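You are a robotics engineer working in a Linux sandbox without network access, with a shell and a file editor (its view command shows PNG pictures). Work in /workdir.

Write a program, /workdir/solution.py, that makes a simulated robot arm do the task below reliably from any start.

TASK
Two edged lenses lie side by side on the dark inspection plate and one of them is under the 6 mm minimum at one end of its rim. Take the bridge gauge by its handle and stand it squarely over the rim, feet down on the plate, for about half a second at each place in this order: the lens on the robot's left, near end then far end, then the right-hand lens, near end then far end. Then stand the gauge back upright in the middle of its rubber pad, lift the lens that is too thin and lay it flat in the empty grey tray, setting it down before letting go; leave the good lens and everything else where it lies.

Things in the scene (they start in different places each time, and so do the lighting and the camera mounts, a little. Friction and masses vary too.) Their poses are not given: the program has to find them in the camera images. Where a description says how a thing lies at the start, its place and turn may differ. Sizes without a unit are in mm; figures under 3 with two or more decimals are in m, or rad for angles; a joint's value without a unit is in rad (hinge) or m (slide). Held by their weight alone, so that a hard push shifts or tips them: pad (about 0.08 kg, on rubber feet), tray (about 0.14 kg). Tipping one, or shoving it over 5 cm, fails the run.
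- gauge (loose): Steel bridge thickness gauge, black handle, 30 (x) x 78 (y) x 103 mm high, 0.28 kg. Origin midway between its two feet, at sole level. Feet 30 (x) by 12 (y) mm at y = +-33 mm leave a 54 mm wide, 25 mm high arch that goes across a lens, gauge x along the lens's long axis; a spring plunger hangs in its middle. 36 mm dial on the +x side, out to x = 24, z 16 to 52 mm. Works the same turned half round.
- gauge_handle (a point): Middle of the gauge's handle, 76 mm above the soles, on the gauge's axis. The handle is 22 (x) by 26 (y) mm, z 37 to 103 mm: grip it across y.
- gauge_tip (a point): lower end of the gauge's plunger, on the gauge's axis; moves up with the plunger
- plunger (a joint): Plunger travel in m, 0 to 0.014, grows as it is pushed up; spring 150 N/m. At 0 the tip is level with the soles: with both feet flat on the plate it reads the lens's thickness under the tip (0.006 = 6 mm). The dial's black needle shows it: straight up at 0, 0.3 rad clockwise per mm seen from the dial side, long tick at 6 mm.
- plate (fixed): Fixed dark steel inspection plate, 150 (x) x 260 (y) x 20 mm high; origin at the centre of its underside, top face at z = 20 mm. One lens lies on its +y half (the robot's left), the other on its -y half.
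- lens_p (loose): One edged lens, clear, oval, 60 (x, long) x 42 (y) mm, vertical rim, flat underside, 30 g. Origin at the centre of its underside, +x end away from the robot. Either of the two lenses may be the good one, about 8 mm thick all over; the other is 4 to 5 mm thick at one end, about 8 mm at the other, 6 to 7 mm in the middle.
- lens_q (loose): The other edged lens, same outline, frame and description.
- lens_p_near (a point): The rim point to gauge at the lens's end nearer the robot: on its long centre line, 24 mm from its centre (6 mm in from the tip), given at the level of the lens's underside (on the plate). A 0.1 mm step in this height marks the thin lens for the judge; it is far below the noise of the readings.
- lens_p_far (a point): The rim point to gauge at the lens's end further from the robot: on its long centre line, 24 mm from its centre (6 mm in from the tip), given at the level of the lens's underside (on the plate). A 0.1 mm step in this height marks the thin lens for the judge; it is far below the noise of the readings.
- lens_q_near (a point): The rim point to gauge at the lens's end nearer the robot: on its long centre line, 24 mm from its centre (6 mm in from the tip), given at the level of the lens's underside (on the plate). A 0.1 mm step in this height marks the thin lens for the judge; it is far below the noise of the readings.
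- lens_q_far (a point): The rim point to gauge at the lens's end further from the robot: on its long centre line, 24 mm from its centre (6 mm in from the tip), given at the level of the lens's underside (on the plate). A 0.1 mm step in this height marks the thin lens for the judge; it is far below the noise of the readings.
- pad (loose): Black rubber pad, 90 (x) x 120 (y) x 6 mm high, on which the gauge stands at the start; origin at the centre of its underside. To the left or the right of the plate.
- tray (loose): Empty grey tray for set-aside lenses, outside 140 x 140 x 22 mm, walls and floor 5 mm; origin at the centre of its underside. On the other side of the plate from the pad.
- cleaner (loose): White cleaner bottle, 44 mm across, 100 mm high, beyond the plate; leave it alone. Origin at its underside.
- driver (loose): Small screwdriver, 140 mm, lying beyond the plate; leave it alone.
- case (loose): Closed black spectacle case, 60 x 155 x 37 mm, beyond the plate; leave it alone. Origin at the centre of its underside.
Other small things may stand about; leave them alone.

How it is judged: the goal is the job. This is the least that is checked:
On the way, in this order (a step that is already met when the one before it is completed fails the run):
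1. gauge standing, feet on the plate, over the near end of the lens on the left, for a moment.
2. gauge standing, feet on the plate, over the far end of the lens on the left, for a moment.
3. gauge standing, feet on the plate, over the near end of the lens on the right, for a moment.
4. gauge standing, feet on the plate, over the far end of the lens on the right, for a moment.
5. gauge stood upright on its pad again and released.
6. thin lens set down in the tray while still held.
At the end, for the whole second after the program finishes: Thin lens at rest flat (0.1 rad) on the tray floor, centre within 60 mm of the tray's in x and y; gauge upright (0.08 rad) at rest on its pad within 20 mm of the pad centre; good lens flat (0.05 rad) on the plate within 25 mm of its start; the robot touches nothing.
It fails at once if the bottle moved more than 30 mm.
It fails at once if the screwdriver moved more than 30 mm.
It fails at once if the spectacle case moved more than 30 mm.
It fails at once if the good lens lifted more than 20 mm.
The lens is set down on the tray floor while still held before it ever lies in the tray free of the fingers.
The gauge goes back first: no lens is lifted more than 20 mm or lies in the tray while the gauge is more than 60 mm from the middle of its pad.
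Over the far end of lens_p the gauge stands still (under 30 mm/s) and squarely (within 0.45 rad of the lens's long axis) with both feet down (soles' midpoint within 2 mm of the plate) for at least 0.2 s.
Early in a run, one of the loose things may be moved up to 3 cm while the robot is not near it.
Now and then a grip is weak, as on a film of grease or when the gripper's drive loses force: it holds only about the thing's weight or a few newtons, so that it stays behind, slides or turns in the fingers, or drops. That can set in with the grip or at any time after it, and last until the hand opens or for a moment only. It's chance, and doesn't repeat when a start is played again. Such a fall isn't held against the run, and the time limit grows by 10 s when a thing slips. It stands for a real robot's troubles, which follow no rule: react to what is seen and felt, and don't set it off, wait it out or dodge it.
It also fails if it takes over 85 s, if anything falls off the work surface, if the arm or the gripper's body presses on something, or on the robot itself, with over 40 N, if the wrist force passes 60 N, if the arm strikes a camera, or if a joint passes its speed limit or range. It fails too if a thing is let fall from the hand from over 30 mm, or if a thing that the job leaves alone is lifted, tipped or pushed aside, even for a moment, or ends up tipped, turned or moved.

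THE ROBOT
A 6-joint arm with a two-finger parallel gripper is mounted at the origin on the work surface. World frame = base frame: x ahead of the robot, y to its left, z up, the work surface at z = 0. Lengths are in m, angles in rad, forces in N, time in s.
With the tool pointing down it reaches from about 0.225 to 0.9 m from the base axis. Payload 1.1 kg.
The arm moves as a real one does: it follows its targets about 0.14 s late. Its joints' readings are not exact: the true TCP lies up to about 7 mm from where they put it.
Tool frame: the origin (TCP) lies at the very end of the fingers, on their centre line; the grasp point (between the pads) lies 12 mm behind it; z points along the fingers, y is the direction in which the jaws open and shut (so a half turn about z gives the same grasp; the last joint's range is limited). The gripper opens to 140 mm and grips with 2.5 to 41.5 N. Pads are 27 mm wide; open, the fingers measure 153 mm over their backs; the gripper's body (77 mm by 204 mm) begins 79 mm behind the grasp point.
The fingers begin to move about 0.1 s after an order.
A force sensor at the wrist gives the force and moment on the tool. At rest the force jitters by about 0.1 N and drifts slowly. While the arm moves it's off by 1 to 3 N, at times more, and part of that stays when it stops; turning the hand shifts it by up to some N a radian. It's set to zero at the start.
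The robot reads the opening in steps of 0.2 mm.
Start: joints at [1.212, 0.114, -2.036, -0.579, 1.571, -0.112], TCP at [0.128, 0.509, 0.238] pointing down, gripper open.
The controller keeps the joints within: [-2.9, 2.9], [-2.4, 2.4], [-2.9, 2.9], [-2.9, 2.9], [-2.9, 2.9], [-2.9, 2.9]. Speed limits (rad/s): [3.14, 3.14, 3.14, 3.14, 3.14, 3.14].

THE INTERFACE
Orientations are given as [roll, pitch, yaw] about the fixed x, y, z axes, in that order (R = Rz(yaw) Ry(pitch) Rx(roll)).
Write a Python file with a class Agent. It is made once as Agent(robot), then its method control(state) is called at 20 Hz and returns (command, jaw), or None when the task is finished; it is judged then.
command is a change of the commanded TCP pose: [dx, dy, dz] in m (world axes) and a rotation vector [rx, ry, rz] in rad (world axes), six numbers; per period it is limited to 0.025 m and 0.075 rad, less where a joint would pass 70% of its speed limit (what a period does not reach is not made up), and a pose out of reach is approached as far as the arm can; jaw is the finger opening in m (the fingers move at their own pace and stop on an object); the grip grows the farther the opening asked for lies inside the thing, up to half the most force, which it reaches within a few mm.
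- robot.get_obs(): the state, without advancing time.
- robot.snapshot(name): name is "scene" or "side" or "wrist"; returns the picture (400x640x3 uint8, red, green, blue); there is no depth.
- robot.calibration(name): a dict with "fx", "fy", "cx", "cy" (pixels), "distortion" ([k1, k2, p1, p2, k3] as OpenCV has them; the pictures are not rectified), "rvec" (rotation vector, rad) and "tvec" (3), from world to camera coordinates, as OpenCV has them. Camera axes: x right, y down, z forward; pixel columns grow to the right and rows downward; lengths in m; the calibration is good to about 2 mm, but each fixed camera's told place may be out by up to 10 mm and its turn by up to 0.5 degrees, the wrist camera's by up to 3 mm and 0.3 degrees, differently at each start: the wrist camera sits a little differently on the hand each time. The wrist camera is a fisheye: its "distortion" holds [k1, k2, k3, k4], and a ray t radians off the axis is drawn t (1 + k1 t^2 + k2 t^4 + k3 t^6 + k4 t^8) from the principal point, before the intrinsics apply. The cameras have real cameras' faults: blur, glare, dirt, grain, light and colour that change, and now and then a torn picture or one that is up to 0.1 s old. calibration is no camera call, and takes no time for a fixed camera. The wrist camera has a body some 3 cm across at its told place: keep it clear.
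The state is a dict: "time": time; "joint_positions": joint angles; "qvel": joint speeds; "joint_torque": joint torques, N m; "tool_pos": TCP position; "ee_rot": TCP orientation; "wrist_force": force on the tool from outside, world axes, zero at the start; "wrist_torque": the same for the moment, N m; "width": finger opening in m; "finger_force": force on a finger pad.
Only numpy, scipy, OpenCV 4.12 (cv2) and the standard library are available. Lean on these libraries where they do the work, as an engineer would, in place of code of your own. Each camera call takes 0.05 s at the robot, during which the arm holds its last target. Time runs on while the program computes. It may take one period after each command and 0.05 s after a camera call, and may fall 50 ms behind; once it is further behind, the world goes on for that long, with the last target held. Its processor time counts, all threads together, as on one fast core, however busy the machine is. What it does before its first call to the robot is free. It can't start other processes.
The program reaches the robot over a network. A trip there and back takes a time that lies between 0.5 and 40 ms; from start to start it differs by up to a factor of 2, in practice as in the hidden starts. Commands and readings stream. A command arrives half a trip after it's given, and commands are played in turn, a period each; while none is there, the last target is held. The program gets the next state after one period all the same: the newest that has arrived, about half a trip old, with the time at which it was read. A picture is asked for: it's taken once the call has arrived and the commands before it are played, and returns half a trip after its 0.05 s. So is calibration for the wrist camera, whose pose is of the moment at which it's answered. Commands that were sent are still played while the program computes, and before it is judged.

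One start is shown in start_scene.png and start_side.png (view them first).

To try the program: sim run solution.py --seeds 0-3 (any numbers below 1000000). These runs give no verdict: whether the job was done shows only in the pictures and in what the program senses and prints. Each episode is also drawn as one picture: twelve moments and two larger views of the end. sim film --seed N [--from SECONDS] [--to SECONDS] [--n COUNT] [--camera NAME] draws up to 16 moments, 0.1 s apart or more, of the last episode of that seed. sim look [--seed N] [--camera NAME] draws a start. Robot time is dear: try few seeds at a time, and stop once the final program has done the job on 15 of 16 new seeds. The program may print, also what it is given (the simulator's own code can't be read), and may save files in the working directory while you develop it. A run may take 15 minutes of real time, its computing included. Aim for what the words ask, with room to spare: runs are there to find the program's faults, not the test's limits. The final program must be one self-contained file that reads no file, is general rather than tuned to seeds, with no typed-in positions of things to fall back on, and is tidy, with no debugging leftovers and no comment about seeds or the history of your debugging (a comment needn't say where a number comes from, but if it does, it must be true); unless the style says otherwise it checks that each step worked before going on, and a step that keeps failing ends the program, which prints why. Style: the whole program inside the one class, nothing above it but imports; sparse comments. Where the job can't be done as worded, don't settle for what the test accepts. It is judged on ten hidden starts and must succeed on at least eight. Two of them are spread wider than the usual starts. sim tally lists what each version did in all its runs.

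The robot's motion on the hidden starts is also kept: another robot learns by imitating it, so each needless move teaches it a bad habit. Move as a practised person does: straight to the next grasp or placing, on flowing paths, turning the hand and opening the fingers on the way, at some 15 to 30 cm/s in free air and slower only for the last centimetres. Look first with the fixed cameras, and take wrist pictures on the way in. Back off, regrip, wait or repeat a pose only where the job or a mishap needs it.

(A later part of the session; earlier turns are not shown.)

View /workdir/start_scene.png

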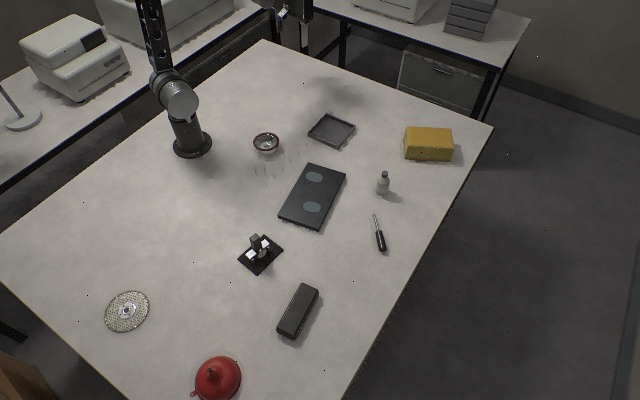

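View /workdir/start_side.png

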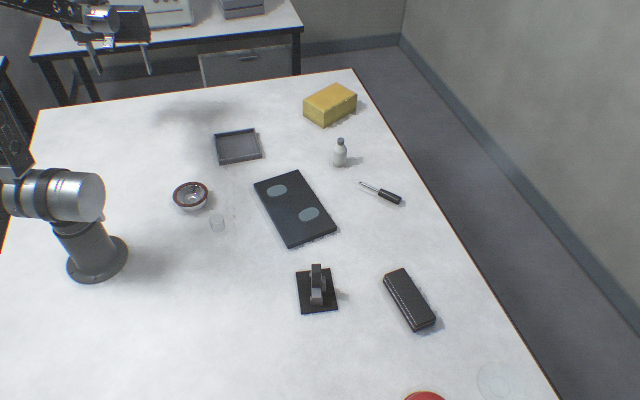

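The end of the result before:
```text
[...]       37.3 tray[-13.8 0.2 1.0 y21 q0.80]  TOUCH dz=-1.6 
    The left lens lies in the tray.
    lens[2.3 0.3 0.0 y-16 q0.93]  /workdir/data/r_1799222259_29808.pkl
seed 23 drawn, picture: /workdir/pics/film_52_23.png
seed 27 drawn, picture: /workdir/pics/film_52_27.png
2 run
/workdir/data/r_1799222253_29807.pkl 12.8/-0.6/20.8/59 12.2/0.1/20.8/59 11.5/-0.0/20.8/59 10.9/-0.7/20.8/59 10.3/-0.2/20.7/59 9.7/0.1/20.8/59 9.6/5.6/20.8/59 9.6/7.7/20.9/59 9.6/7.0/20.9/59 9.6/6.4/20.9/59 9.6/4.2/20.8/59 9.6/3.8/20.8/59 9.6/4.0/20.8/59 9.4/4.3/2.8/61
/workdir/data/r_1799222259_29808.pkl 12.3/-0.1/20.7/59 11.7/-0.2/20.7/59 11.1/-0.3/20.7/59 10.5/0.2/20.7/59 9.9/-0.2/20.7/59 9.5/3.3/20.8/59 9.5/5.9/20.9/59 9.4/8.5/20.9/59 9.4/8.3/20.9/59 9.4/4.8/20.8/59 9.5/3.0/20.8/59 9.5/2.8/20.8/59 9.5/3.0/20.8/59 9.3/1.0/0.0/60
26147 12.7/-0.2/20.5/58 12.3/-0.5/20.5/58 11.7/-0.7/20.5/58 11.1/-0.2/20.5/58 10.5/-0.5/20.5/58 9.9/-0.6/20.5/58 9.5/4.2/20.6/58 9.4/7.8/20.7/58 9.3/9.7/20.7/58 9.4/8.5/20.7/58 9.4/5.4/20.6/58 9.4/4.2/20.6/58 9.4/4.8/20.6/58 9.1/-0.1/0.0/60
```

```bash
cd /workdir && wc solution.py && sed -n 1,420p solution.py
```

```bash
cd /workdir && sed -n '421,$p' solution.py
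```

```bash
cd /workdir && cat dev/rec.py dev/t7.py; sim tally | tail -40
```

```text
  942  6108 50909 solution.py
import cv2
import numpy as np
from scipy.spatial.transform import Rotation


class Agent:
    """Gauges both lenses at both ends, puts the gauge back and sets the thin lens aside.

    Poses are 4x4 matrices. Things are found by fitting edge models to the pictures.
    The job is a generator that yields the wanted hand pose once per control period.
    """

    class Failure(Exception):
        """Ends the program."""

    class Mishap(Exception):
        """Interrupts a step, which is then recovered from and tried again."""

    DT = 0.05
    PLATE, PAD, LENS = (0.150, 0.260, 0.020), (0.090, 0.120, 0.006), (0.060, 0.042, 0.008)
    TRAY, TRAY_FLOOR = (0.140, 0.140, 0.022), (0.130, 0.130, 0.005)
    DIAL, HANDLE_WIDTH, RIM_POINT, MINIMUM_MM = (0.024, 0.0, 0.034), 0.026, 0.024, 6.0
    LEAN = 0.35  # leaning the hand toward the dial lets the wrist camera read it
    CARRY, HOP = 0.046, 0.016
    FAST, LADEN, NEAR, CREEP = 0.28, 0.23, 0.10, 0.011
    FIRM = 19.0  # finger force below which a grip is giving way
    STILL = 1.8  # pixels by which a gauge that has not slipped may seem to move
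    WRIST_RANGE = 2.84

    def __init__(self, robot):
        cv2.setNumThreads(1)
        self.robot = robot
        self.models = self.build_models()
        self.half_turn, self.down = self.pose([0, 0, 0], np.pi), self.pose([0, 0, 0], roll=np.pi)
        self.state = self.target = self.jaw = self.wrist = self.mount = None
        self.plate = self.pad = self.tray = self.gauge = self.lenses = None
        self.grip = None  # the gauge's pose in the hand
        self.watch = None  # (width, least finger force) of the grip that is being watched
        self.sighted = None  # the lens whose pose is known exactly
        self.doubted = False  # the present grip has given way once
        self.tip_error = 0.001  # how much higher the fingertips meet the ground than the camera has it
        self.forces = []
        self.job = self.run()

    def control(self, state):
        self.state = state
        self.forces = self.forces[-11:] + [np.array(state["wrist_force"])]
        if self.target is None:
            self.target, self.jaw = self.hand(), state["width"]
        try:
            if self.watch and (abs(state["width"] - self.watch[0]) > 0.003 or state["finger_force"] < self.watch[1]):
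                self.watch = None
                wanted = self.job.throw(self.Mishap("the grip gave way"))
            else:
                wanted = next(self.job)
        except StopIteration:
            return None
        except (self.Failure, self.Mishap) as why:
            print(f"Stopped at {state['time']:.1f} s: {why}.")
            return None
        shift = wanted[:3, 3] - self.target[:3, 3]
        turn = Rotation.from_matrix(wanted[:3, :3] @ self.target[:3, :3].T).as_rotvec()
        length, angle = np.linalg.norm(shift), np.linalg.norm(turn)
        spin = angle + length / np.linalg.norm(self.target[:2, 3])
        step = np.r_[shift, turn] / max(1, length / 0.02, angle / 0.072, spin / 0.105)
        self.target = self.target.copy()
        self.target[:3, :3] = Rotation.from_rotvec(step[3:]).as_matrix() @ self.target[:3, :3]
        self.target[:3, 3] += step[:3]
        return step, self.jaw

    # ---------------------------------------------------------------- geometry

    @staticmethod
    def pose(xyz, yaw=0.0, pitch=0.0, roll=0.0):
        T = np.eye(4)
        T[:3, :3] = Rotation.from_euler("xyz", [roll, pitch, yaw]).as_matrix()
        T[:3, 3] = xyz
        return T

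    @staticmethod
    def apply(T, points):
        return np.asarray(points) @ T[:3, :3].T + T[:3, 3]

    @staticmethod
    def yaw(T):
        return np.arctan2(-T[0, 1], T[1, 1])

    @staticmethod
    def nudge(T, d):
        """T moved by d[:3] and turned by d[3:], both in its own frame."""
        D = np.eye(4)
        D[:3, :3] = cv2.Rodrigues(np.asarray(d[3:], float))[0]
        D[:3, 3] = d[:3]
        return T @ D

    def raised(self, T, dz):
        return self.pose([0, 0, dz]) @ T

    def level(self, T, z=None):
        return self.pose([T[0, 3], T[1, 3], T[2, 3] if z is None else z], self.yaw(T))

    @staticmethod
    def offset(A, B):
        """The nudge that takes A to B."""
        D = np.linalg.inv(A) @ B
        return np.r_[D[:3, 3], Rotation.from_matrix(D[:3, :3]).as_rotvec()]

    @staticmethod
    def apart(A, B):
        return np.linalg.norm(A[:2, 3] - B[:2, 3])

    @staticmethod
    def arm_angles(hand):
        """The first and last joint angles for a hand pose."""
        length, sideways = 0.233, 0.0587  # from the TCP to the wrist, and of the wrist from the base axis's plane
        wrist = hand[:3, 3] - length * hand[:3, 2]
        first = np.arctan2(wrist[1], wrist[0]) - np.arcsin(sideways / np.hypot(*wrist[:2]))
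        side = np.array([np.sin(first), -np.cos(first), 0]) @ hand[:3, :3]
        return first, np.arctan2(side[0], side[1])

    def ground(self, T, points, lenses):
        """Heights above the table of whatever lies under the (x, y) points of frame T."""
        world = self.apply(T, np.c_[points, np.zeros(len(points))])
        heights = np.zeros(len(points))
        things = [(self.pad, self.PAD), (self.plate, self.PLATE), (self.tray, self.TRAY), (self.tray, self.TRAY_FLOOR)]
        for place, size in things + [(lens, (*self.LENS[:2], self.PLATE[2] + self.LENS[2])) for lens in lenses]:
            heights[(2 * np.abs(self.apply(np.linalg.inv(place), world)[:, :2]) < size[:2]).all(1)] = size[2]
        return heights

    def build_models(self):
        def block(size, z=0.0, y=0.0):
            return np.array([[-size[0] / 2, y - size[1] / 2, z], [size[0] / 2, y + size[1] / 2, z + size[2]]])

        def line(a, b, step):
            a, b = np.array(a, float), np.array(b, float)
            length = np.linalg.norm(b - a)
            n = max(2, round(length / step))
            return np.hstack([a + np.outer((np.arange(n) + 0.5) / n, b - a), np.tile((b - a) / length, (n, 1))])

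        def ring(box, z, step):
            (x0, y0, _), (x1, y1, _) = box
            c = [(x0, y0, z), (x1, y0, z), (x1, y1, z), (x0, y1, z)]
            return [line(c[i - 1], c[i], step) for i in range(4)]

        def posts(box, step):
            return [line((x, y, box[0, 2]), (x, y, box[1, 2]), step) for x in box[:, 0] for y in box[:, 1]]

        def loop(points):
            t = np.roll(points, -1, 0) - np.roll(points, 1, 0)
            return np.hstack([points, t / np.linalg.norm(t, axis=1, keepdims=True)])

        def model(edges, solids):
            edges = np.vstack(edges)
            return {"points": edges[:, :3], "tangents": edges[:, 3:], "solids": np.array(solids).reshape(-1, 2, 3)}

        a = np.linspace(0, 2 * np.pi, 48, endpoint=False)
        handle, bridge = block((0.022, 0.026, 0.066), 0.037), block((0.024, 0.078, 0.012), 0.025)
        feet = [block((0.030, 0.012, 0.025), 0.0, y) for y in (-0.033, 0.033)]
        dial = [np.array([[0.015, -y, 0.034 - z], [0.024, y, 0.034 + z]])
                for y, z in ((0.017, 0.007), (0.013, 0.013), (0.007, 0.017))]
        gauge = posts(handle, 0.005) + ring(handle, 0.103, 0.004) + posts(bridge, 0.004) + ring(bridge, 0.037, 0.004)
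        gauge.append(loop(self.DIAL + 0.0175 * np.c_[0 * a, np.cos(a), np.sin(a)]))
        for foot in feet:
            gauge += posts(foot, 0.005) + ring(foot, 0.0, 0.004)
        radius = (np.abs(np.cos(a) / 0.030) ** 2.5 + np.abs(np.sin(a) / 0.021) ** 2.5) ** -0.4
        oval = loop(np.c_[radius * np.cos(a), radius * np.sin(a), 0 * a])
        plate, pad, tray = block(self.PLATE), block(self.PAD), block(self.TRAY)
        return {
            "gauge": model(gauge, [handle, bridge] + feet + dial),
            "lens": dict(model([oval], []), wall=0.007),
            "plate": model(ring(plate, self.PLATE[2], 0.008), []),
            "pad": dict(model(ring(pad, 0.001, 0.005), []), wall=self.PAD[2] - 0.001),
            "tray": dict(model(ring(tray, 0.0, 0.007), []), wall=self.TRAY[2]),
        }

    # ---------------------------------------------------------------- vision

    @staticmethod
    def camera(calibration):
        T = np.eye(4)
        T[:3, :3] = cv2.Rodrigues(np.asarray(calibration["rvec"], float))[0]
        T[:3, 3] = np.ravel(calibration["tvec"])
        return {"pose": np.linalg.inv(T), "k": np.ravel(calibration["distortion"]), "screens": [],
                "K": np.array([[calibration["fx"], 0, calibration["cx"]], [0, calibration["fy"], calibration["cy"]], [0, 0, 1]])}

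    @staticmethod
    def project(view, points):
        Q = (points - view["pose"][:3, 3]) @ view["pose"][:3, :3]
        k, K = view["k"], view["K"]
        r = np.hypot(Q[..., 0], Q[..., 1]) + 1e-9
        if len(k) == 4:
            t = np.arctan2(r, Q[..., 2])
            scale = t * np.polyval([k[3], k[2], k[1], k[0], 1], t * t) / r
        else:
            scale = np.polyval([k[4], k[1], k[0], 1], (r / Q[..., 2]) ** 2) / Q[..., 2]
        return Q[..., :2] * scale[..., None] * K[[0, 1], [0, 1]] + K[:2, 2]

    @staticmethod
    def sample(image, uv):
        return cv2.remap(image, uv.astype(np.float32), None, cv2.INTER_LINEAR, borderMode=cv2.BORDER_REPLICATE)

    @staticmethod
    def develop(view, image):
        """Adds log brightness and the lenses' blue-green tint, which do not depend on exposure."""
        rgb = cv2.GaussianBlur(image.astype(np.float32), (0, 0), 0.7)
        floor = 0.12 * float(image[::8, ::8].mean()) + 4
        r, g, b = cv2.split(cv2.log(rgb + floor))
        grey = cv2.cvtColor(rgb, cv2.COLOR_RGB2GRAY) + floor
        view["grey"], view["light"] = grey, cv2.log(grey)
        view["tint"] = cv2.GaussianBlur(0.75 * g + 0.25 * b - r, (0, 0), 0.8)
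        return view

    def hidden(self, view, points, screens):
        """Which points lie behind the boxes of the (pose, boxes) pairs in screens."""
        out = np.zeros(len(points), bool)
        for T, boxes in screens:
            inverse = np.linalg.inv(T)
            p = self.apply(inverse, points)[:, None]
            ray = self.apply(inverse, view["pose"][:3, 3]) - p + 1e-12
            a, b = (boxes[:, 0] + 3e-4 - p) / ray, (boxes[:, 1] - 3e-4 - p) / ray
            enter, leave = np.minimum(a, b).max(2), np.maximum(a, b).min(2)
            out |= ((leave > np.maximum(enter, 0)) & (enter < 1)).any(1)
        return out

    def edges(self, view, name, T, screened=True):
        """The model's visible edge samples; a walled thing shows its foot in front and its top behind."""
        model = self.models[name]
        points, tangents = model["points"], model["tangents"]
        if "wall" in model:
            eye = self.apply(np.linalg.inv(T), view["pose"][:3, 3])
            front = np.cross(eye - points, tangents)[:, 2] > 0
            top = ~front | (name == "lens")
            points = np.vstack([points[front], points[top] + (0, 0, model["wall"])])
            tangents = np.vstack([tangents[front], tangents[top]])
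        screens = [(T, model["solids"])] if len(model["solids"]) else []
        world = self.apply(T, points)
        keep = ~self.hidden(view, world, screens + (view["screens"] if screened else []))
        keep &= (np.abs(self.project(view, world) - (320, 200)) < (312, 192)).all(1)
        return points[keep], tangents[keep]

    def trace(self, view, T, points, tangents):
        """Pixels, image normals (outward for a flat thing) and pixels per metre of world motion."""
        world = self.apply(T, points)
        uv = self.project(view, world + 1e-4 * np.vstack([np.zeros(3), np.eye(3)])[:, None])
        J = (uv[1:] - uv[0]).transpose(1, 2, 0) / 1e-4
        t = np.einsum("nij,nj->ni", J, tangents @ T[:3, :3].T)
        t /= np.linalg.norm(t, axis=1, keepdims=True) + 1e-9
        return uv[0], np.c_[-t[:, 1], t[:, 0]], J

    def contrast(self, name, light, tint):
        """Edge strength from the outward slopes of brightness and tint."""
        if name == "lens":
            return 0.6 * np.abs(light) + np.maximum(-3 * tint, -0.3 * np.abs(light))
        if name == "gauge":
            return np.abs(light)
        return np.maximum(light, -0.5 * light if name == "plate" else 0)

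    def search(self, view, name, poses, reach, step, axes=(0, 1), avoid=None):
        """The best match to the picture among the poses shifted over a grid along two of their axes."""
        if "slopes" not in view:
            view["slopes"] = cv2.merge([cv2.Sobel(view[c], cv2.CV_32F, dx, 1 - dx, scale=1 / 8)
                                        for c in ("light", "tint") for dx in (1, 0)])
        grid = np.stack(np.meshgrid(*[np.arange(-r, r + step / 2, step) for r in np.broadcast_to(reach, 2)]), -1)
        grid = grid.reshape(-1, 2)
        best, best_score = poses[0], -1.0
        for T in poses:
            points, tangents = self.edges(view, name, T, screened=False)
            if len(points) < 12:
                continue
            stride = max(1, len(points) // 48)
            uv, n, J = self.trace(view, T, points[::stride], tangents[::stride])
            moves = T[:3, axes]
            at = uv[:, None] + grid @ (J @ moves).transpose(0, 2, 1)
            g = self.sample(view["slopes"], at)
            nx, ny = n.astype(np.float32).T[:, :, None]
            across = self.contrast(name, g[..., 0] * nx + g[..., 1] * ny, g[..., 2] * nx + g[..., 3] * ny)
            along = np.abs(g[..., 1] * nx - g[..., 0] * ny)
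            score = (np.maximum(across - 0.7 * along, 0) / (across + along + 0.03)).mean(0)
            if avoid is not None:
                score[np.linalg.norm((T[:3, 3] + grid @ moves.T - avoid[:3, 3])[:, :2], axis=1) < 0.025] = 0
            k = score.argmax()
            if score[k] > best_score:
                best, best_score = T.copy(), score[k]
                best[:3, 3] += moves @ grid[k]
        return best, best_score

    def fit(self, view, name, T, spread):
        """Robust fit of the model's edges; spread is how uncertain T is along its six axes.

        Returns the pose and the share of the visible outline that was found."""
        prior, stiffness = T, 1 / np.maximum(spread, 1e-6)
        steps = np.arange(-6, 6.1, 0.5)
        for window in (3.0, 2.0, 1.3, 1.0):
            points, tangents = self.edges(view, name, T)
            if len(points) < 12:
                return T, 0.0
            uv, n, J = self.trace(view, T, points, tangents)
            at = uv[:, None] + steps[:, None] * n[:, None]
            grey = self.sample(view["grey"], at)
            profiles = grey / grey.mean(1, keepdims=True), self.sample(view["tint"], at)
            strength = self.contrast(name, *np.gradient(profiles, 0.5, axis=2))
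            left, mid, right = strength[:, :-2], strength[:, 1:-1], strength[:, 2:]
            rating = np.sqrt(np.maximum(mid, 0)) * ((mid >= left) & (mid > right)) * np.exp(-0.5 * (steps[1:-1] / window) ** 2)
            pick = np.arange(len(uv)), rating.argmax(1)
            left, mid, right = left[pick], mid[pick], right[pick]
            error = steps[1:-1][pick[1]] + 0.25 * np.clip((right - left) / (2 * mid - left - right + 1e-9), -1, 1)
            trust = np.clip(mid / 0.04, 0, 1) * (rating[pick] > 0)
            A = np.einsum("ni,nij->nj", n, J) @ T[:3, :3]
            A = np.hstack([A, np.cross(points, A)])
            pull, d = self.offset(T, prior), np.zeros(6)
            for _ in range(4):
                w = trust / (1 + ((error - A @ d) / (0.5 * window)) ** 2)
                d = np.linalg.solve(A.T @ (w[:, None] * A) + np.diag(stiffness ** 2), A.T @ (w * error) + stiffness ** 2 * pull)
            T = self.nudge(T, d)
            share = np.mean((np.abs(error - A @ d) < 1.0) & (trust > 0.3))
        return T, share

    def look(self):
        """A wrist picture, with the fingers and the gripper's body as screens."""
        image = self.robot.snapshot("wrist")
        self.state = self.robot.get_obs()
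        hand, half = self.hand(), self.state["width"] / 2
        boxes = [[[-x, min(s * half, s * (half + y)), z0], [x, max(s * half, s * (half + y)), z1]] for s in (-1, 1)
                 for x, y, z0, z1 in ((0.015, 0.008, -0.030, 0.002), (0.016, 0.016, -0.092, -0.030))]
        boxes.append([[-0.040, -0.104, -0.160], [0.005, 0.104, -0.089]])
        view = dict(self.wrist, pose=hand @ self.mount, hand=hand, screens=[(hand, np.array(boxes))])
        return self.develop(view, image)

    def locate(self, view, name, guess, reach, turn, rise=0.005, tilt=0.0, avoid=None):
        """Finds a thing within reach and turn of the guess: its pose and the share of its outline seen."""
        pace = {"lens": 0.15, "gauge": 0.1}.get(name, 0.05)
        tiles = int(np.ceil(reach / 0.055))
        centres = (2 * np.arange(tiles) + 1 - tiles) * reach / tiles
        starts = [guess @ self.pose([x, y, 0], a) for x in centres for y in centres
                  for a in np.linspace(-turn, turn, 2 * round(turn / pace) + 1)]
        T, _ = self.search(view, name, starts, reach / tiles, 0.0025, avoid=avoid)
        return self.fit(view, name, T, [0.01, 0.01, rise, tilt, tilt, 0.3])

    def locate_gauge(self, view, guess, reach, turn, tilt):
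        """Finds the gauge whichever way it faces; None if it is not there."""
        if (view["pose"][:3, 3] - guess[:3, 3]) @ guess[:3, 0] < 0:
            guess = guess @ self.half_turn
        gauge, share = self.locate(view, "gauge", guess, reach, turn, 0.007, tilt)
        patch = np.array([(0, y, z) for y in np.linspace(-0.009, 0.009, 7) for z in np.linspace(-0.01, 0.01, 7)])
        spots = self.apply(gauge, [patch + self.DIAL, patch + (0.011, 0, 0.085)])
        face, handle = self.sample(view["light"], self.project(view, spots))
        if np.percentile(face, 25) < np.median(handle) + 0.2:
            gauge, share = self.locate(view, "gauge", guess @ self.half_turn, reach, turn, 0.007, tilt)
            share -= 0.1
        return gauge if share > 0.6 else None

    def track(self, view, swing=0.0):
        """The gauge in the hand (None if it is not seen), and how many pixels it has moved there."""
        expected, pivot = view["hand"] @ self.grip, self.pose([0, 0, 0.075])
        starts = [expected @ pivot @ self.pose([0, 0, 0], 0, a) @ np.linalg.inv(pivot) @ self.pose([0, 0, -0.018])
                  for a in np.linspace(-swing, swing, 2 * round(swing / 0.1) + 1)]
        gauge, _ = self.search(view, "gauge", starts, (0.009, 0.030), 0.0015, axes=(0, 2))
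        gauge, share = self.fit(view, "gauge", gauge, [0.01, 0.002, 0.01, 0.01, 0.1, 0.02])
        if share < 0.45:
            return None, np.inf
        before, after = [self.project(view, self.apply(T, self.models["gauge"]["points"])) for T in (expected, gauge)]
        return gauge, np.linalg.norm(after - before, axis=1).mean()

    def read_dial(self, view, gauge):
        """Plunger travel in mm, from the darkest spoke about the hub; nan if no needle stands out."""
        angles = np.arange(-0.6, 4.5, 0.03)
        spokes = np.c_[0 * angles, np.sin(angles), np.cos(angles)][:, None] * np.linspace(0, 0.012, 13)[:, None]
        hubs = np.array([(0.001, y, z) for y in np.linspace(-0.0012, 0.0012, 5) for z in np.linspace(-0.0021, 0.0021, 7)])
        face = self.DIAL + hubs[:, None, None] + spokes
        pixels = self.project(view, self.apply(gauge, face))
        ink = cv2.GaussianBlur(view["light"], (0, 0), 2) - view["light"]
        ink = self.sample(ink, pixels.reshape(-1, 13, 2)).reshape(face.shape[:3])
        needles = np.sort(ink[:, :, 3:], 2)[:, :, :-2].mean(2)
        needle = needles[(ink[:, :, :2].mean((1, 2)) + needles.max(1)).argmax()]
        return angles[needle.argmax()] / 0.3 if needle.max() - np.median(needle) > 0.03 else np.nan

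    def outline_scores(self, view, xs, ys, yaws):
        """How well the plate's, tray's and pad's silhouettes match, for each yaw and place on the grid."""
        X, Y = np.meshgrid(xs, ys)
        step, eye = xs[1] - xs[0], view["pose"][:3, 3]
        slopes = []
        for z in (0.0, self.PLATE[2]):
            top = self.sample(view["light"], self.project(view, np.dstack([X, Y, 0 * X + z])))
            g = np.array([cv2.Sobel(top, cv2.CV_32F, dx, 1 - dx, scale=1 / 8) for dx in (1, 0)])
            slopes.append(g / (np.hypot(*g) + 0.04))
        scores = np.zeros((3, len(yaws)) + X.shape, np.float32)
        for k, a in enumerate(yaws):
            axes = np.float32([[np.cos(a), np.sin(a)], [-np.sin(a), np.cos(a)]])
            sides = [[], [], []]
            for i, sign in ((0, 1), (0, -1), (1, 1), (1, -1)):
                n, t = sign * axes[i], axes[1 - i]
                foot, rim = [g[0] * n[0] + g[1] * n[1] for g in slopes]
                tall = np.where((eye[0] - X) * n[0] + (eye[1] - Y) * n[1] > 0, foot, rim)
                # Glare can make the plate brighter than the table.
                for b, (size, g) in enumerate(((self.PLATE, np.maximum(tall, -0.7 * tall)),
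                                               (self.TRAY, np.maximum(tall, 0)), (self.PAD, np.maximum(foot, 0)))):
                    g = np.pad(g * g, 40)
                    at = np.round((n * size[i] / 2 + np.outer(np.linspace(-0.44, 0.44, 10), t) * size[1 - i]) / step)
                    sides[b].append(sum(g[v:v + len(ys), u:u + len(xs)] for u, v in at.astype(int) + 40) / 10)
            scores[:, k] = np.mean(sides, 1) + 0.5 * np.min(sides, 1)
        return scores

    def survey(self):
        """Takes rough poses of everything from the two fixed cameras. Returns what was not found, if anything."""
        views = [self.develop(self.camera(self.robot.calibration(n)), self.robot.snapshot(n)) for n in ("scene", "side")]
        xs, ys, yaws = np.arange(0.2, 0.9, 0.005), np.arange(-0.65, 0.65, 0.005), np.linspace(-0.7, 0.7, 15)
        scores = [self.outline_scores(view, xs, ys, yaws) for view in views]
        grid = np.dstack(np.meshgrid(xs, ys))
        allowed, found = np.ones(grid.shape[:2], bool), []
        for b, name in enumerate(("plate", "tray", "pad")):
            # The two cameras' calibrations may disagree by a few grid steps.
            both = sum(np.array([cv2.dilate(layer, np.ones((7, 7))) for layer in s[b]]) for s in scores) * allowed
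            k, v, u = np.unravel_index(both.argmax(), both.shape)
            if both[k, v, u] < 1.0:
                return name
            near = np.abs(grid - grid[v, u]).max(2) < 0.016
            found.append([self.pose([*grid[near][s[b, k][near].argmax()], 0], yaws[k]) for s in scores])
            if name == "plate":
                across = (grid - grid[v, u]) @ [-np.sin(yaws[k]), np.cos(yaws[k])]
                allowed = np.abs(across) > 0.16
```

```text
            elif name == "tray":
                allowed &= across * across[v, u] < 0
        self.plate, self.tray, self.pad = [self.level((a + b) / 2) for a, b in found]
        self.lenses = [self.survey_lens(views, found[0], side) for side in (1, -1)]
        self.gauge = self.survey_gauge(views, found[2])
        return None

    def survey_lens(self, views, plates, side):
        starts = [self.pose([0, side * self.PLATE[1] / 4, self.PLATE[2]], a) for a in np.linspace(-0.6, 0.6, 5)]
        seen = [self.search(view, "lens", [plate @ T for T in starts], (0.054, 0.048), 0.003) for view, plate in zip(views, plates)]
        k = int(seen[1][1] > seen[0][1])
        lens, _ = self.fit(views[k], "lens", seen[k][0], [0.01, 0.01, 0, 0, 0, 0.3])
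        return self.plate @ np.linalg.inv(plates[k]) @ lens

    def survey_gauge(self, views, pads):
        """The gauge on its pad, facing the way in which its outline matches better and the dial's place is bright."""
        rim = self.DIAL + np.array([(x, y, z) for x in (-0.006, -0.002) for y in (-0.011, 0, 0.011) for z in (-0.004, 0.008)])
        ratings, places = [0.04, 0.0], [[], []]
        for view, pad in zip(views, pads):
            for k in (0, 1):
                starts = [pad @ self.pose([0, 0, self.PAD[2]], k * np.pi + a) for a in np.linspace(-0.6, 0.6, 7)]
                gauge, score = self.search(view, "gauge", starts, 0.028, 0.002)
                ratings[k] += score + 0.08 * self.sample(view["light"], self.project(view, self.apply(gauge, rim))[None]).mean()
                places[k].append(self.pad @ np.linalg.inv(pad) @ gauge)
        return self.level(np.mean(places[np.argmax(ratings)], 0))

    # ---------------------------------------------------------------- motion

    def hand(self):
        return self.pose(self.state["tool_pos"], *self.state["ee_rot"][::-1])

    def coordinates(self, hand):
        """Position, yaw, pitch and roll, with the yaw counted so that the last joint stays in range."""
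        roll, pitch, yaw = Rotation.from_matrix((hand @ self.down)[:3, :3]).as_euler("xyz")
        first, last = self.arm_angles(hand)
        return np.r_[hand[:3, 3], yaw + 2 * np.pi * round((first - last - yaw) / (2 * np.pi)), pitch, roll]

    def hand_at(self, coordinates):
        return self.pose(coordinates[:3], *coordinates[3:]) @ self.down

    def jolt(self):
        """The sudden change in wrist force, leaving out the easing of a press."""
        return np.maximum(self.forces[-1] - np.median(self.forces, 0), (-np.inf, -np.inf, 0))

    def wait(self, seconds):
        end = self.state["time"] + seconds - self.DT / 2
        while self.state["time"] < end:
            yield self.target

    def brake(self):
        """Takes back most of the target's lead and waits for the arm to stop."""
        rest = self.target.copy()
        rest[:3, 3] += 0.7 * (self.state["tool_pos"] - rest[:3, 3])
        for _ in range(6):
            yield rest

    def move(self, *legs, stop=None):
        """Runs through (pose, speed) legs, each starting while the last one slows. True if stop() ended it."""
        start = last = self.coordinates(self.target)
        plan, end, last_ramp = [], 0.0, 0.0
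        for T, speed in legs:
            d = self.coordinates(T) - last
            length, angle = np.linalg.norm(d[:3]), np.linalg.norm(d[3:])
            ramp = min(0.1 + max(speed, 0.2 * min(angle, 1)), 0.08 + np.sqrt(max(length, 0.1 * angle) / 1.2))
            cruise = max(length / speed, angle / 1.25, ramp)
            begin = max(0.0, end - min(ramp, last_ramp))
            plan.append((d, begin, ramp, cruise))
            last, last_ramp, end = last + d, ramp, begin + ramp + cruise

        def eased(t, ramp):
            u = np.clip(t / ramp, 0, 1)
            return ramp * (u - np.sin(np.pi * u) / np.pi) / 2 + max(t - ramp, 0)

        t, glanced, lead = 0.0, -0.25, 0.0
        while t < end:
            if stop and stop():
                return True
            if not stop and np.linalg.norm(self.jolt()) > 12:
                raise self.Mishap("the hand bumped into something")
            # A slide is not always felt, so the carried gauge is glanced at; the steps around a glance make up its time.
            glance = not stop and self.watch and self.grip is not None and glanced + 0.6 < t < end - 0.7
            t += self.DT + lead + 0.03 * bool(glance)
            yield self.hand_at(start + sum(d * (eased(t - begin, ramp) - eased(t - begin - cruise, ramp)) / cruise
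                                           for d, begin, ramp, cruise in plan))
            lead = 0.0
            if glance:
                glanced, lead = t, 0.03
                if all(self.track(self.look())[1] > 3 for _ in range(2)):
                    raise self.Mishap("the gauge is sliding in the fingers")
        return False

    def arrive(self, *legs):
        """Ends the legs with a slow sinking, during which a picture shows places without sideways lag."""
        yield from self.move(*legs, (self.raised(legs[-1][0], -0.006), 0.03))

    def touch(self, legs, goal, margin, rest):
        """Follows the legs and comes down on goal, creeping from margin above it.

        Stops at rest above the point of contact and returns the unloaded vertical force; None without contact."""
        def pressed():
            above = self.state["tool_pos"][2] - goal[2, 3] - margin
            if above < 0.006 and self.apart(self.hand(), goal) < 0.004:
                return self.jolt()[2] > (3.5 if above < 0.001 else 7)
            if np.linalg.norm(self.jolt()) > 10:
                raise self.Mishap("the hand met something early")
            return False

        descent = (self.raised(goal, margin), self.NEAR), (self.raised(goal, -margin - 0.005), self.CREEP)
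        if not (yield from self.move(*legs, *descent, stop=pressed)):
            return None
        unloaded = np.median(self.forces, 0)[2]
        yield self.raised(self.target, self.state["tool_pos"][2] + rest - self.target[2, 3])
        return unloaded

    def close(self, width, lightly=False):
        """Grips; True if the fingers hold something of about that width with the force asked for."""
        self.jaw = width - (0.0025 if lightly else 0.012)
        for period in range(16):
            before = self.state["width"]
            yield self.target
            still = abs(self.state["width"] - before) < 0.0003
            if still and self.state["finger_force"] > (2 if lightly else self.FIRM) and period > 2:
                return -0.004 < self.state["width"] - width < 0.009
        return False

    def release(self, width):
        self.watch, self.grip, self.jaw = None, None, width
        clear = min(self.state["width"] + 0.006, width - 0.002)
        for _ in range(30):
            yield self.target
            if self.state["width"] > clear:
                return
        raise self.Failure("the fingers do not open")

    # ---------------------------------------------------------------- the gauge

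    def twist(self, gauge):
        """How far the hand has to be turned from square with the gauge to keep the last joint in range."""
        last, now = self.arm_angles(gauge @ self.pose([0, 0, 0.07], 0, self.LEAN, np.pi))[1], self.arm_angles(self.target)[1]
        if abs(now) > 2 and abs(last) > 2.8 and now * last < 0:
            last += 2 * np.pi * np.sign(now)
        return 0.92 * (last - np.clip(last, -self.WRIST_RANGE, self.WRIST_RANGE))

    def on_handle(self, z=0.055):
        """The hand in the gauge's frame: on the handle or in line above it, with the camera on the dial's side."""
        return self.pose([(z - 0.066) * np.tan(self.LEAN), 0, z], 0, self.LEAN, np.pi)

    def grasp_of(self, gauge, *z):
        return self.level(gauge) @ self.pose([0, 0, 0], self.twist(gauge)) @ self.on_handle(*z)

    def holding(self, gauge):
        return gauge @ np.linalg.inv(self.grip)

    def carry(self, place, z):
        """Legs that lift the gauge to height z and bring it over the place."""
        across = self.holding(self.level(place, z)), self.LADEN
        climb = z - (self.target @ self.grip)[2, 3]
        if climb < 0.006:
            return [across]
        # Shoulder and elbow stick as they reverse; without this lead the plunger would drag a lens inward.
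        bearing = self.pose(self.target[:3, 3], self.arm_angles(self.target)[0])
        lead = bearing @ self.pose([0.0027, 0, 0.003], 0, -0.007) @ np.linalg.inv(bearing) @ self.target
        return [(lead, 0.04), (self.raised(lead, climb - 0.003), 0.04 + 2 * climb), across]

    def look_past_gauge(self):
        """A picture in which the gauge is seen to sit in the hand as it was taken."""
        for _ in range(2):
            view = self.look()
            gauge, moved = self.track(view)
            if moved < self.STILL:
                view["screens"].append((gauge, self.models["gauge"]["solids"]))
                return view, gauge
            yield self.target
        raise self.Mishap("the gauge has moved in the fingers")

    def astride(self):
        """Whether the handle stands between the fingers."""
        x, y, z = self.offset(self.level(self.gauge), self.target)[:3]
        return abs(x) < 0.03 and abs(y) < 0.012 and z < 0.12

    def clear_of_gauge(self):
        """A leg that takes the open fingers up above the handle, if they are lower."""
        climb = self.gauge[2, 3] + 0.135 - self.target[2, 3]
        return [(self.raised(self.target, climb), 0.2)] if climb > 0.015 else []

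    def sight_gauge(self, astride, first):
        """Finds the standing gauge exactly, from where the hand is if it is astride the handle, else from above."""
        for attempt in range(4):
            if attempt or not astride:
                self.jaw, astride = 0.075, False
                hover = self.grasp_of(self.gauge, 0.145 + 0.02 * max(attempt - 1, 0))
                yield from self.arrive(*self.clear_of_gauge(), (hover, self.FAST))
            view = self.look()
            reach, turn = (0.03, 0.6) if astride else (0.11, 1.5) if attempt else (0.055, 0.8)
            gauge = self.locate_gauge(view, self.level(self.gauge), reach, turn, 0.0 if first else 0.1)
            if gauge is not None:
                break
        else:
            raise self.Failure("the gauge is not to be seen standing upright")
        if first and not astride:
            screened = dict(view, screens=view["screens"] + [(gauge, self.models["gauge"]["solids"])])
            pad, share = self.locate(screened, "pad", self.pad, 0.05, 0.15)
            if share > 0.6:
                self.pad, self.plate = pad, self.level(self.plate, pad[2, 3])
                self.lenses = [self.level(T, pad[2, 3] + self.PLATE[2]) for T in self.lenses]
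                gauge, _ = self.fit(view, "gauge", self.level(gauge, pad[2, 3] + self.PAD[2]), [0.01, 0.01, 0.0005, 0, 0, 0.1])
        self.gauge = self.level(gauge @ self.pose([0, 0, 0.06]), gauge[2, 3])

    def take_gauge(self, first):
        for _ in range(6):
            yield from self.sight_gauge(self.astride(), first)
            grasp, twist = self.grasp_of(self.gauge), self.twist(self.gauge)
            if abs(self.coordinates(grasp)[3] - self.coordinates(self.target)[3]) > 1:
                yield from self.move(*self.clear_of_gauge())
                continue
            self.jaw = 0.05
            if self.astride():
                yield from self.move((grasp, 0.06))
            else:
                yield from self.move((self.grasp_of(self.gauge, 0.12), 0.12), (grasp, 0.17))
            held = yield from self.close(self.HANDLE_WIDTH)
            square = self.state["width"] < self.HANDLE_WIDTH + 0.001
            if held and square and self.note_grip():
                return
            if held and twist and not square:
                # The wrist cannot turn square to this gauge, so the gauge is turned to the wrist.
                self.grip = np.linalg.inv(self.target) @ self.gauge
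                spot = self.gauge @ self.pose([0, 0, 0], twist + 0.1 * np.sign(twist))
                yield from self.stand_gauge(self.carry(spot, spot[2, 3] + 0.007), spot, 0.002)
            else:
                yield from self.release(0.05)
            yield from self.wait(0.1)
        raise self.Failure("the gauge cannot be gripped")

    def note_grip(self):
        """Measures how the gauge sits in the hand and starts watching the grip. False if it is not seen there."""
        view = self.look()
        self.target = view["hand"]
        expected = self.level(view["hand"] @ np.linalg.inv(self.on_handle()))
        gauge, _ = self.search(view, "gauge", [expected], 0.008, 0.001)
        gauge, share = self.fit(view, "gauge", gauge, [0.005, 0.005, 0.002, 0, 0, 0.02])
        if share < 0.5:
            return False
        self.gauge, self.grip = gauge, np.linalg.inv(view["hand"]) @ gauge
        self.watch, self.doubted = (self.state["width"], self.FIRM), False
        return True

    def stand_gauge(self, legs, spot, margin):
        """Stands the gauge on the spot and lets go."""
        if (yield from self.touch(legs, self.holding(spot), margin, -0.0005)) is None:
            raise self.Mishap("the gauge's feet met nothing")
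        self.gauge = self.hand() @ self.grip
        yield from self.release(0.066)

    def sight_lens(self, which):
        """Brings the gauge to just short of the lens and finds the lens exactly."""
        for back in (0.012, 0.012, 0.045):
            place = self.lenses[which] @ self.pose([-self.RIM_POINT - back, 0, 0])
            yield from self.arrive(*self.carry(place, self.plate[2, 3] + self.CARRY + 0.002))
            view, _ = yield from self.look_past_gauge()
            plate, share = self.locate(view, "plate", self.plate, 0.025, 0.1)
            if share > 0.5:
                self.lenses = [plate @ np.linalg.inv(self.plate) @ T for T in self.lenses]
                self.plate = plate
            lens, share = self.locate(view, "lens", self.lenses[which], 0.04, 0.45, 0, avoid=self.lenses[1 - which])
            if share > 0.65 and len(self.edges(view, "lens", lens)[0]) > 30:
                self.lenses[which], self.sighted = lens, which
                return
        raise self.Failure("a lens is not to be seen on the plate")

    def measure(self, which, end):
        """Stands the gauge over one end of a lens (-1 near, 1 far) and returns the thickness in mm."""
        for attempt in range(3):
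            margin = 0.0025
            if self.sighted != which:
                yield from self.sight_lens(which)
                margin = 0.005
            # The gauge yields a millimetre outward as it is pressed down, and must not slide off the tip.
            spot = self.lenses[which] @ self.pose([end * (self.RIM_POINT - 0.0005 - 0.001 * attempt) - 0.001, 0, 0])
            unloaded = yield from self.touch(self.carry(spot, spot[2, 3] + self.HOP), self.holding(spot), margin, -0.0002)
            landed, readings, self.sighted = self.state["time"], [], None
            if unloaded is None:
                yield from self.look_past_gauge()
                continue
            yield from self.wait(0.15)
            while len(readings) < 2 or (len(readings) < 6 and not abs(readings[-1] - readings[-2]) < 0.35):
                view, gauge = yield from self.look_past_gauge()
                standing = self.state["wrist_force"][2] > unloaded + 1.5
                readings.append(self.read_dial(view, gauge) if standing else np.nan)
                yield self.target if standing else self.raised(self.target, -0.0004)
            gauge = view["hand"] @ self.grip
            square = abs(gauge[2, 3] - spot[2, 3]) < margin + 0.002 if end > 0 else self.squarely_over(view, gauge, which)
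            yield from self.wait(landed + 0.45 - self.state["time"])
            if square and abs(readings[-1] - readings[-2]) < 0.35 and 2 < readings[-1] < 10:
                self.lenses[which], self.sighted = self.level(self.lenses[which], gauge[2, 3]), which
                return np.mean(readings[-2:])
        raise self.Failure("the gauge gives no reading on a lens")

    def squarely_over(self, view, gauge, which):
        """Checks the gauge's place on a near end, and takes the other lens's rough place from the same picture."""
        own, other = [self.level(self.lenses[k], gauge[2, 3]) for k in (which, 1 - which)]
        if which == 0:
            seen, share = self.locate(view, "lens", other, 0.04, 0.3, 0, avoid=own)
            self.lenses[1] = seen if share > 0.7 else other
        seen, share = self.locate(view, "lens", own, 0.0075, 0, 0)
        error = self.offset((seen if share > 0.65 else own) @ self.pose([-self.RIM_POINT, 0, 0]), gauge)
        return np.linalg.norm(error[:2]) < 0.005 and abs(error[5]) < 0.2

    def return_gauge(self):
        yield from self.arrive(*self.carry(self.pad, self.plate[2, 3] + self.CARRY))
        for _ in range(3):
            view, _ = yield from self.look_past_gauge()
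            pad, share = self.locate(view, "pad", self.pad, 0.04, 0.2)
            if share > 0.6:
                break
        else:
            raise self.Failure("the pad is not to be seen")
        self.pad = pad
        spot = self.raised(pad, self.PAD[2])
        yield from self.stand_gauge(self.carry(spot, spot[2, 3] + self.HOP), spot, 0.005)
        for _ in range(2):
            gauge, share = self.fit(self.look(), "gauge", self.gauge, [0.005, 0.005, 0.005, 0.05, 0.05, 0.05])
            if share > 0.5 and self.apart(gauge, pad) < 0.012 and gauge[2, 2] > np.cos(0.08):
                return
            yield self.target
        raise self.Mishap("the gauge does not stand in the middle of its pad")

    def footing(self, gauge):
        """The nearest level place for the gauge's feet."""
        feet = np.array([(x, s * y) for x in (-0.02, 0, 0.02) for y in (0.024, 0.033, 0.043) for s in (-1, 1)])
        shifts = np.dstack(np.meshgrid(*[np.linspace(-0.1, 0.1, 41)] * 2)).reshape(-1, 2)
        heights = self.ground(gauge, (shifts[:, None] + feet).reshape(-1, 2), self.lenses).reshape(len(shifts), -1)
        good = (np.ptp(heights, axis=1) == 0) & np.isin(heights[:, 0], (0, self.PAD[2], self.PLATE[2]))
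        k = np.where(good, np.linalg.norm(shifts, axis=1), np.inf).argmin()
        return self.level(gauge @ self.pose([*shifts[k], 0]), self.plate[2, 3] + heights[k, 0])

    def rescue_gauge(self):
        """After a mishap: carries on if the gauge sits as before, else stands it down and lets go for a fresh grip."""
        self.watch = self.sighted = None
        yield from self.brake()
        if self.grip is None:
            yield from self.release(0.066)
            return
        view = self.look()
        gauge, moved = self.track(view, 0.5)
        gripped = abs(self.state["width"] - self.HANDLE_WIDTH) < 0.008
        if gripped and moved < self.STILL and not self.doubted and self.state["finger_force"] > self.FIRM:
            self.watch, self.doubted = (self.state["width"], self.FIRM), True
            return
        self.gauge = view["hand"] @ self.grip if gauge is None else gauge
        spot = self.footing(self.level(self.gauge))
        if not gripped:
            self.gauge = self.level(self.gauge, spot[2, 3])
        else:
            self.grip = np.linalg.inv(view["hand"]) @ self.gauge
            soles = [(x, y) for x in (-0.015, 0.015) for y in (-0.039, -0.027, 0.027, 0.039)]
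            under = self.plate[2, 3] + self.ground(self.level(self.gauge), soles, self.lenses).max()
            hanging, legs = self.gauge[2, 3] > under + 0.004, []
            if self.apart(spot, self.gauge) > 0.003:
                if not hanging:
                    yield from self.renew_grip()
                legs = self.carry(spot, max(self.gauge[2, 3], max(under, spot[2, 3]) + 0.012))
            if hanging or legs:
                try:
                    yield from self.touch(legs, self.holding(spot), 0.006, -0.0005)
                except self.Mishap:
                    yield from self.brake()
                self.gauge = self.level(self.hand() @ self.grip, spot[2, 3])
        yield from self.release(0.05)
        yield from self.wait(0.2)

    def renew_grip(self):
        """Opens just enough to take hold anew, without letting a gauge on uneven ground keel over."""
        self.jaw = self.state["width"] + 0.005
        yield from self.wait(0.3)
        yield from self.close(self.HANDLE_WIDTH)

    # ---------------------------------------------------------------- the thin lens

    def lens_grasp(self, lens, good):
        """Hand pose and width for the lens: across it, unless something is in the fingers' way."""
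        options = []
        for turn, width in ((0, self.LENS[1]), (np.pi / 2, self.LENS[0])):
            T = lens @ self.pose([0, 0, 0], turn)
            T = min(T, T @ self.half_turn, key=lambda T: abs(self.arm_angles(T @ self.down)[1]))
            tips = [(x, s * (width / 2 + y)) for x in (-0.014, 0, 0.014) for y in (0.005, 0.010, 0.015) for s in (-1, 1)]
            blocked = self.ground(T, tips, [good]) > lens[2, 3] - self.plate[2, 3] + 0.004
            options.append((blocked.sum(), width, T @ self.down))
        _, width, hand = min(options, key=lambda option: option[:2])
        return hand, width

    def rest_height(self, lens):
        return self.plate[2, 3] + self.ground(lens, [(0, 0)], [])[0]

    def seek_lens(self, near, good):
        """Looks for a lens that has got out of the fingers."""
        for _ in range(3):
            view = self.look()
            found = [self.locate(view, "lens", self.level(near, self.plate[2, 3] + z), 0.1, 1.5, 0, 0.2, good)
                     for z in (0.002, self.PLATE[2])]
            lens, share = max(found, key=lambda pair: pair[1])
            if share > 0.7 and self.apart(lens, good) > 0.015:
                eye, ray = view["pose"][:3, 3], lens[:3, 3] - view["pose"][:3, 3]
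                lens[:3, 3] = eye + ray * (self.rest_height(lens) - eye[2]) / ray[2]
                return self.level(lens)
            yield from self.arrive((self.level(near @ self.pose([-0.02, 0, 0]), self.target[2, 3] + 0.05) @ self.down, 0.15))
        raise self.Failure("the thin lens is not to be seen")

    def take_lens(self, lens, good, fallen):
        """Grips the lens with the fingertips just off the ground, so that the lens will touch down before them."""
        hand, width = self.lens_grasp(lens, good)
        self.jaw = width + 0.024
        hover, legs = self.raised(hand, 0.045), []
        if not fallen:
            legs = self.clear_of_gauge()
            high, low = self.coordinates(legs[0][0] if legs else self.target), self.coordinates(hover)
            past = high + (low - high) * min(0.09 / self.apart(hover, self.target), 1) * (1, 1, 0, 1, 1, 1)
            legs.append((self.hand_at(past), self.FAST))
        yield from self.arrive(*legs, (hover, self.FAST))
        view = self.look()
        tray, share = self.locate(view, "tray", self.level(self.tray, self.plate[2, 3]), 0.045, 0.1, 0)
        self.tray = tray if share > 0.75 else self.tray
        lens, share = self.locate(view, "lens", lens, 0.03, 0.3, 0, 0.2 * fallen, good)
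        if share < 0.6:
            raise self.Mishap("the thin lens is not where it was")
        hand, width = self.lens_grasp(self.level(lens), good)
        self.jaw = width + (0.009 if fallen else 0.014)
        goal = self.raised(hand, self.tip_error)
        endways = width > self.LENS[1]  # a hard or high grip on the thin end would squeeze it out under the fingertip
        if (yield from self.touch([(self.raised(goal, 0.02), self.NEAR)], goal, 0.006, 0.0007 if endways else 0.0017)) is None:
            raise self.Mishap("the fingertips met no ground beside the lens")
        self.tip_error = np.clip(self.state["tool_pos"][2] - hand[2, 3], -0.006, 0.007)
        yield from self.wait(0.1)
        if not (yield from self.close(width, endways)):
            raise self.Mishap("the fingers did not get hold of the lens")
        self.watch = self.state["width"], 0.0

    def place_lens(self):
        width, table = self.state["width"], self.plate[2, 3] + self.tip_error
        lift = self.raised(self.target, table + 0.052 - self.target[2, 3])
        yield from self.arrive((lift, 0.14), (self.level(self.tray, lift[2, 3]) @ self.down, self.FAST))
        for _ in range(3):
            tray, share = self.locate(self.look(), "tray", self.tray, 0.055, 0.15)
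            if share > 0.5:
                break
            yield self.target
        else:
            raise self.Failure("the tray is not to be seen")
        self.tray = tray
        spot = self.level(tray, table + self.TRAY_FLOOR[2] + 0.002) @ self.down
        if (yield from self.touch([(self.raised(spot, 0.026), 0.12)], spot, 0.005, 0.0)) is None:
            raise self.Mishap("the lens met no floor in the tray")
        yield from self.wait(0.15)
        lens = self.level(self.hand() @ self.down) @ self.pose([0, 0, -self.tip_error - 0.002], np.pi / 2 * (width > 0.051))
        yield from self.release(width + 0.016)
        yield from self.move((self.raised(self.target, 0.05), 0.15))
        yield from self.wait(0.15)
        for _ in range(3):
            laid, share = self.locate(self.look(), "lens", lens, 0.03, 0.3, 0)
            if share > 0.6 and self.apart(laid, tray) < 0.035:
                return
            yield self.target
        raise self.Mishap("the lens does not lie in the middle of the tray")

    # ---------------------------------------------------------------- the job

    def report(self, mishap, count):
        print(f"{self.state['time']:.1f} s: {mishap}.")
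        if count > 6:
            raise self.Failure(f"too many mishaps, the last being that {mishap}")

    def gauge_lenses(self):
        """Measures all four ends and puts the gauge back. Returns 0 if the left lens is the thin one, else 1."""
        ends, readings, mishaps = [(0, -1), (0, 1), (1, -1), (1, 1)], [], 0
        while True:
            try:
                if self.grip is None:
                    yield from self.take_gauge(not mishaps)
                for which, end in ends[len(readings):]:
                    readings.append((yield from self.measure(which, end)))
                thin = np.reshape(readings, (2, 2)).min(1) < self.MINIMUM_MM
                if thin.sum() != 1:
                    readings = []
                    raise self.Mishap("the readings do not single out one thin lens")
                yield from self.return_gauge()
                print("Near and far end in mm: left {:.1f}, {:.1f}; right {:.1f}, {:.1f}.".format(*readings))
                return int(thin.argmax())
            except self.Mishap as mishap:
                mishaps += 1
                self.report(mishap, mishaps)
            yield from self.rescue_gauge()

    def set_aside(self, lens, good):
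        mishaps = 0
        while True:
            try:
                yield from self.take_lens(lens, good, mishaps > 0)
                yield from self.place_lens()
                return
            except self.Mishap as mishap:
                mishaps += 1
                self.report(mishap, mishaps)
            near, self.watch = self.level(self.hand() @ self.down), None
            yield from self.brake()
            yield from self.release(0.08)
            if self.target[2, 3] < self.plate[2, 3] + 0.045:
                yield from self.move((self.raised(self.target, 0.04), 0.15), stop=lambda: False)
            yield from self.wait(0.2)
            lens = yield from self.seek_lens(near, good)

    def run(self):
        self.wrist = self.camera(self.robot.calibration("wrist"))
        self.mount = np.linalg.inv(self.hand()) @ self.wrist["pose"]
        for _ in range(3):
            missing = self.survey()
            if not missing:
                break
        else:
            raise self.Failure(f"the fixed cameras do not show the {missing}")
        thin = yield from self.gauge_lenses()
        yield from self.set_aside(self.lenses[thin], self.lenses[1 - thin])
        print(f"The {('left', 'right')[thin]} lens lies in the tray.")
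```

```text
import sys; sys.path.insert(0,'/workdir')
import numpy as np, pickle, os, time, traceback
import solution
class Rob:
    def __init__(s,r,o): s.r=r;s.o=o
    def snapshot(s,n):
        im=s.r.snapshot(n); s.o.raw=(n,im); 
        if n!='wrist': s.o.fixed.append((n,im,s.r.calibration(n)))
        return im
    def calibration(s,n): return s.r.calibration(n)
    def get_obs(s): return s.r.get_obs()
class Agent(solution.Agent):
    def __init__(s,robot):
        s.log=[];s.views=[];s.fixed=[];s.fits=[]
        np.set_printoptions(suppress=True,precision=4,linewidth=200)
        super().__init__(Rob(robot,s))
    def look(s,*a,**k):
        v=super().look(*a,**k); v['id']=len(s.views)
        s.views.append(dict(img=s.raw[1],t=s.state['time'],pose=v['pose'],hand=v['hand'],k=v['k'],K=v['K'],screens=v['screens'],width=s.state['width'])); return v
    def fit(s,view,name,T,*a,**k):
        r=super().fit(view,name,T,*a,**k); s.fits.append((view.get('id',-1),name,T,r[0],r[1])); return r
    def inject(s,r): return r
    def locate(s,view,name,guess,*a,**k):
        r=super().locate(view,name,guess,*a,**k); e=s.offset(guess,r[0])*1000
        s.note('%s[%.1f %.1f %.1f y%.0f q%.2f]'%(name,e[0],e[1],e[2],e[5],r[1])); return r
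    def note(s,x): s.notes=getattr(s,'notes','')+x+' '
    def touch(s,legs,goal,*a):
        r=yield from super().touch(legs,goal,*a)
        print('  %.1f'%s.state['time'],getattr(s,'notes',''),'TOUCH dz=%.1f'%(1000*(s.state['tool_pos'][2]-goal[2,3])),'MISS' if r is None else ''); s.notes=''; s.unl=r or 0
        return r
    def read_dial(s,v,g):
        r=super().read_dial(v,g); s.note('dial %.1f(F%.1f)'%(r,s.state['wrist_force'][2]-s.unl)); return r
    def control(s,st):
        try: r=super().control(st)
        except Exception: traceback.print_exc(file=sys.stdout); r=None
        if r is not None: r=s.inject(r)
        s.log.append((st,s.target.copy(),s.jaw))
        if r is None or (st['time']>83 and not hasattr(s,'saved')):
            s.saved=1
            f='/workdir/data/r_%d_%d.pkl'%(time.time(),os.getpid()); print(getattr(s,'notes',''),f)
            pickle.dump(dict(log=s.log,views=s.views,fixed=s.fixed,fits=s.fits),open(f,'wb'))
        return r
from show import *
import sys
for f in sys.argv[1:]:
  d=loadrun(f);L=d['log'];T=L[-1][0]['time']
  print(f,' '.join('%.1f/%.1f/%.1f/%.0f'%(l[0]['tool_pos'][2]*1000,l[0]['wrist_force'][2],l[0]['finger_force'],l[0]['width']*1000) for l in L if T-1.5<l[0]['time']<T-.75))
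versions 1-2: 20 runs
version 3, dev/probe1.py: 2 runs, on seeds 0-1; peak wrist force 1 N, highest fall 0 mm, largest shift of a thing to be left alone 0 mm
version 4, dev/rec.py: 2 runs, on seeds 0-1; peak wrist force 29 N, highest fall 0 mm, largest shift of a thing to be left alone 0 mm
version 5, dev/rec.py: 8 runs, on seeds 1,3,5,9,20-21; peak wrist force 21 N, highest fall 0 mm, largest shift of a thing to be left alone 0 mm
version 6, dev/lensprof.py: 1 runs, on seeds 20; peak wrist force 7 N, highest fall 0 mm, largest shift of a thing to be left alone 0 mm
version 7, dev/lensprof.py: 1 runs, on seeds 20; peak wrist force 10 N, highest fall 0 mm, largest shift of a thing to be left alone 0 mm
version 8, dev/rec.py: 6 runs, on seeds 22-27; peak wrist force 26 N, highest fall 0 mm, largest shift of a thing to be left alone 0 mm
version 9, dev/fa.py: 2 runs, on seeds 22,25; peak wrist force 22 N, highest fall 38 mm, largest shift of a thing to be left alone 0 mm
version 10, dev/fb.py: 2 runs, on seeds 23,25; peak wrist force 17 N, highest fall 32 mm, largest shift of a thing to be left alone 0 mm
version 11, dev/fc.py: 2 runs, on seeds 24,26; peak wrist force 21 N, highest fall 27 mm, largest shift of a thing to be left alone 0 mm
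version 12, dev/fd.py: 2 runs, on seeds 23,27; peak wrist force 20 N, highest fall 16 mm, largest shift of a thing to be left alone 0 mm
version 13, dev/fe.py: 2 runs, on seeds 24,27; peak wrist force 22 N, highest fall 10 mm, largest shift of a thing to be left alone 0 mm
version 14, dev/fd.py: 2 runs, on seeds 23,27; peak wrist force 21 N, highest fall 20 mm, largest shift of a thing to be left alone 0 mm
The program as it stands hasn't run.
```

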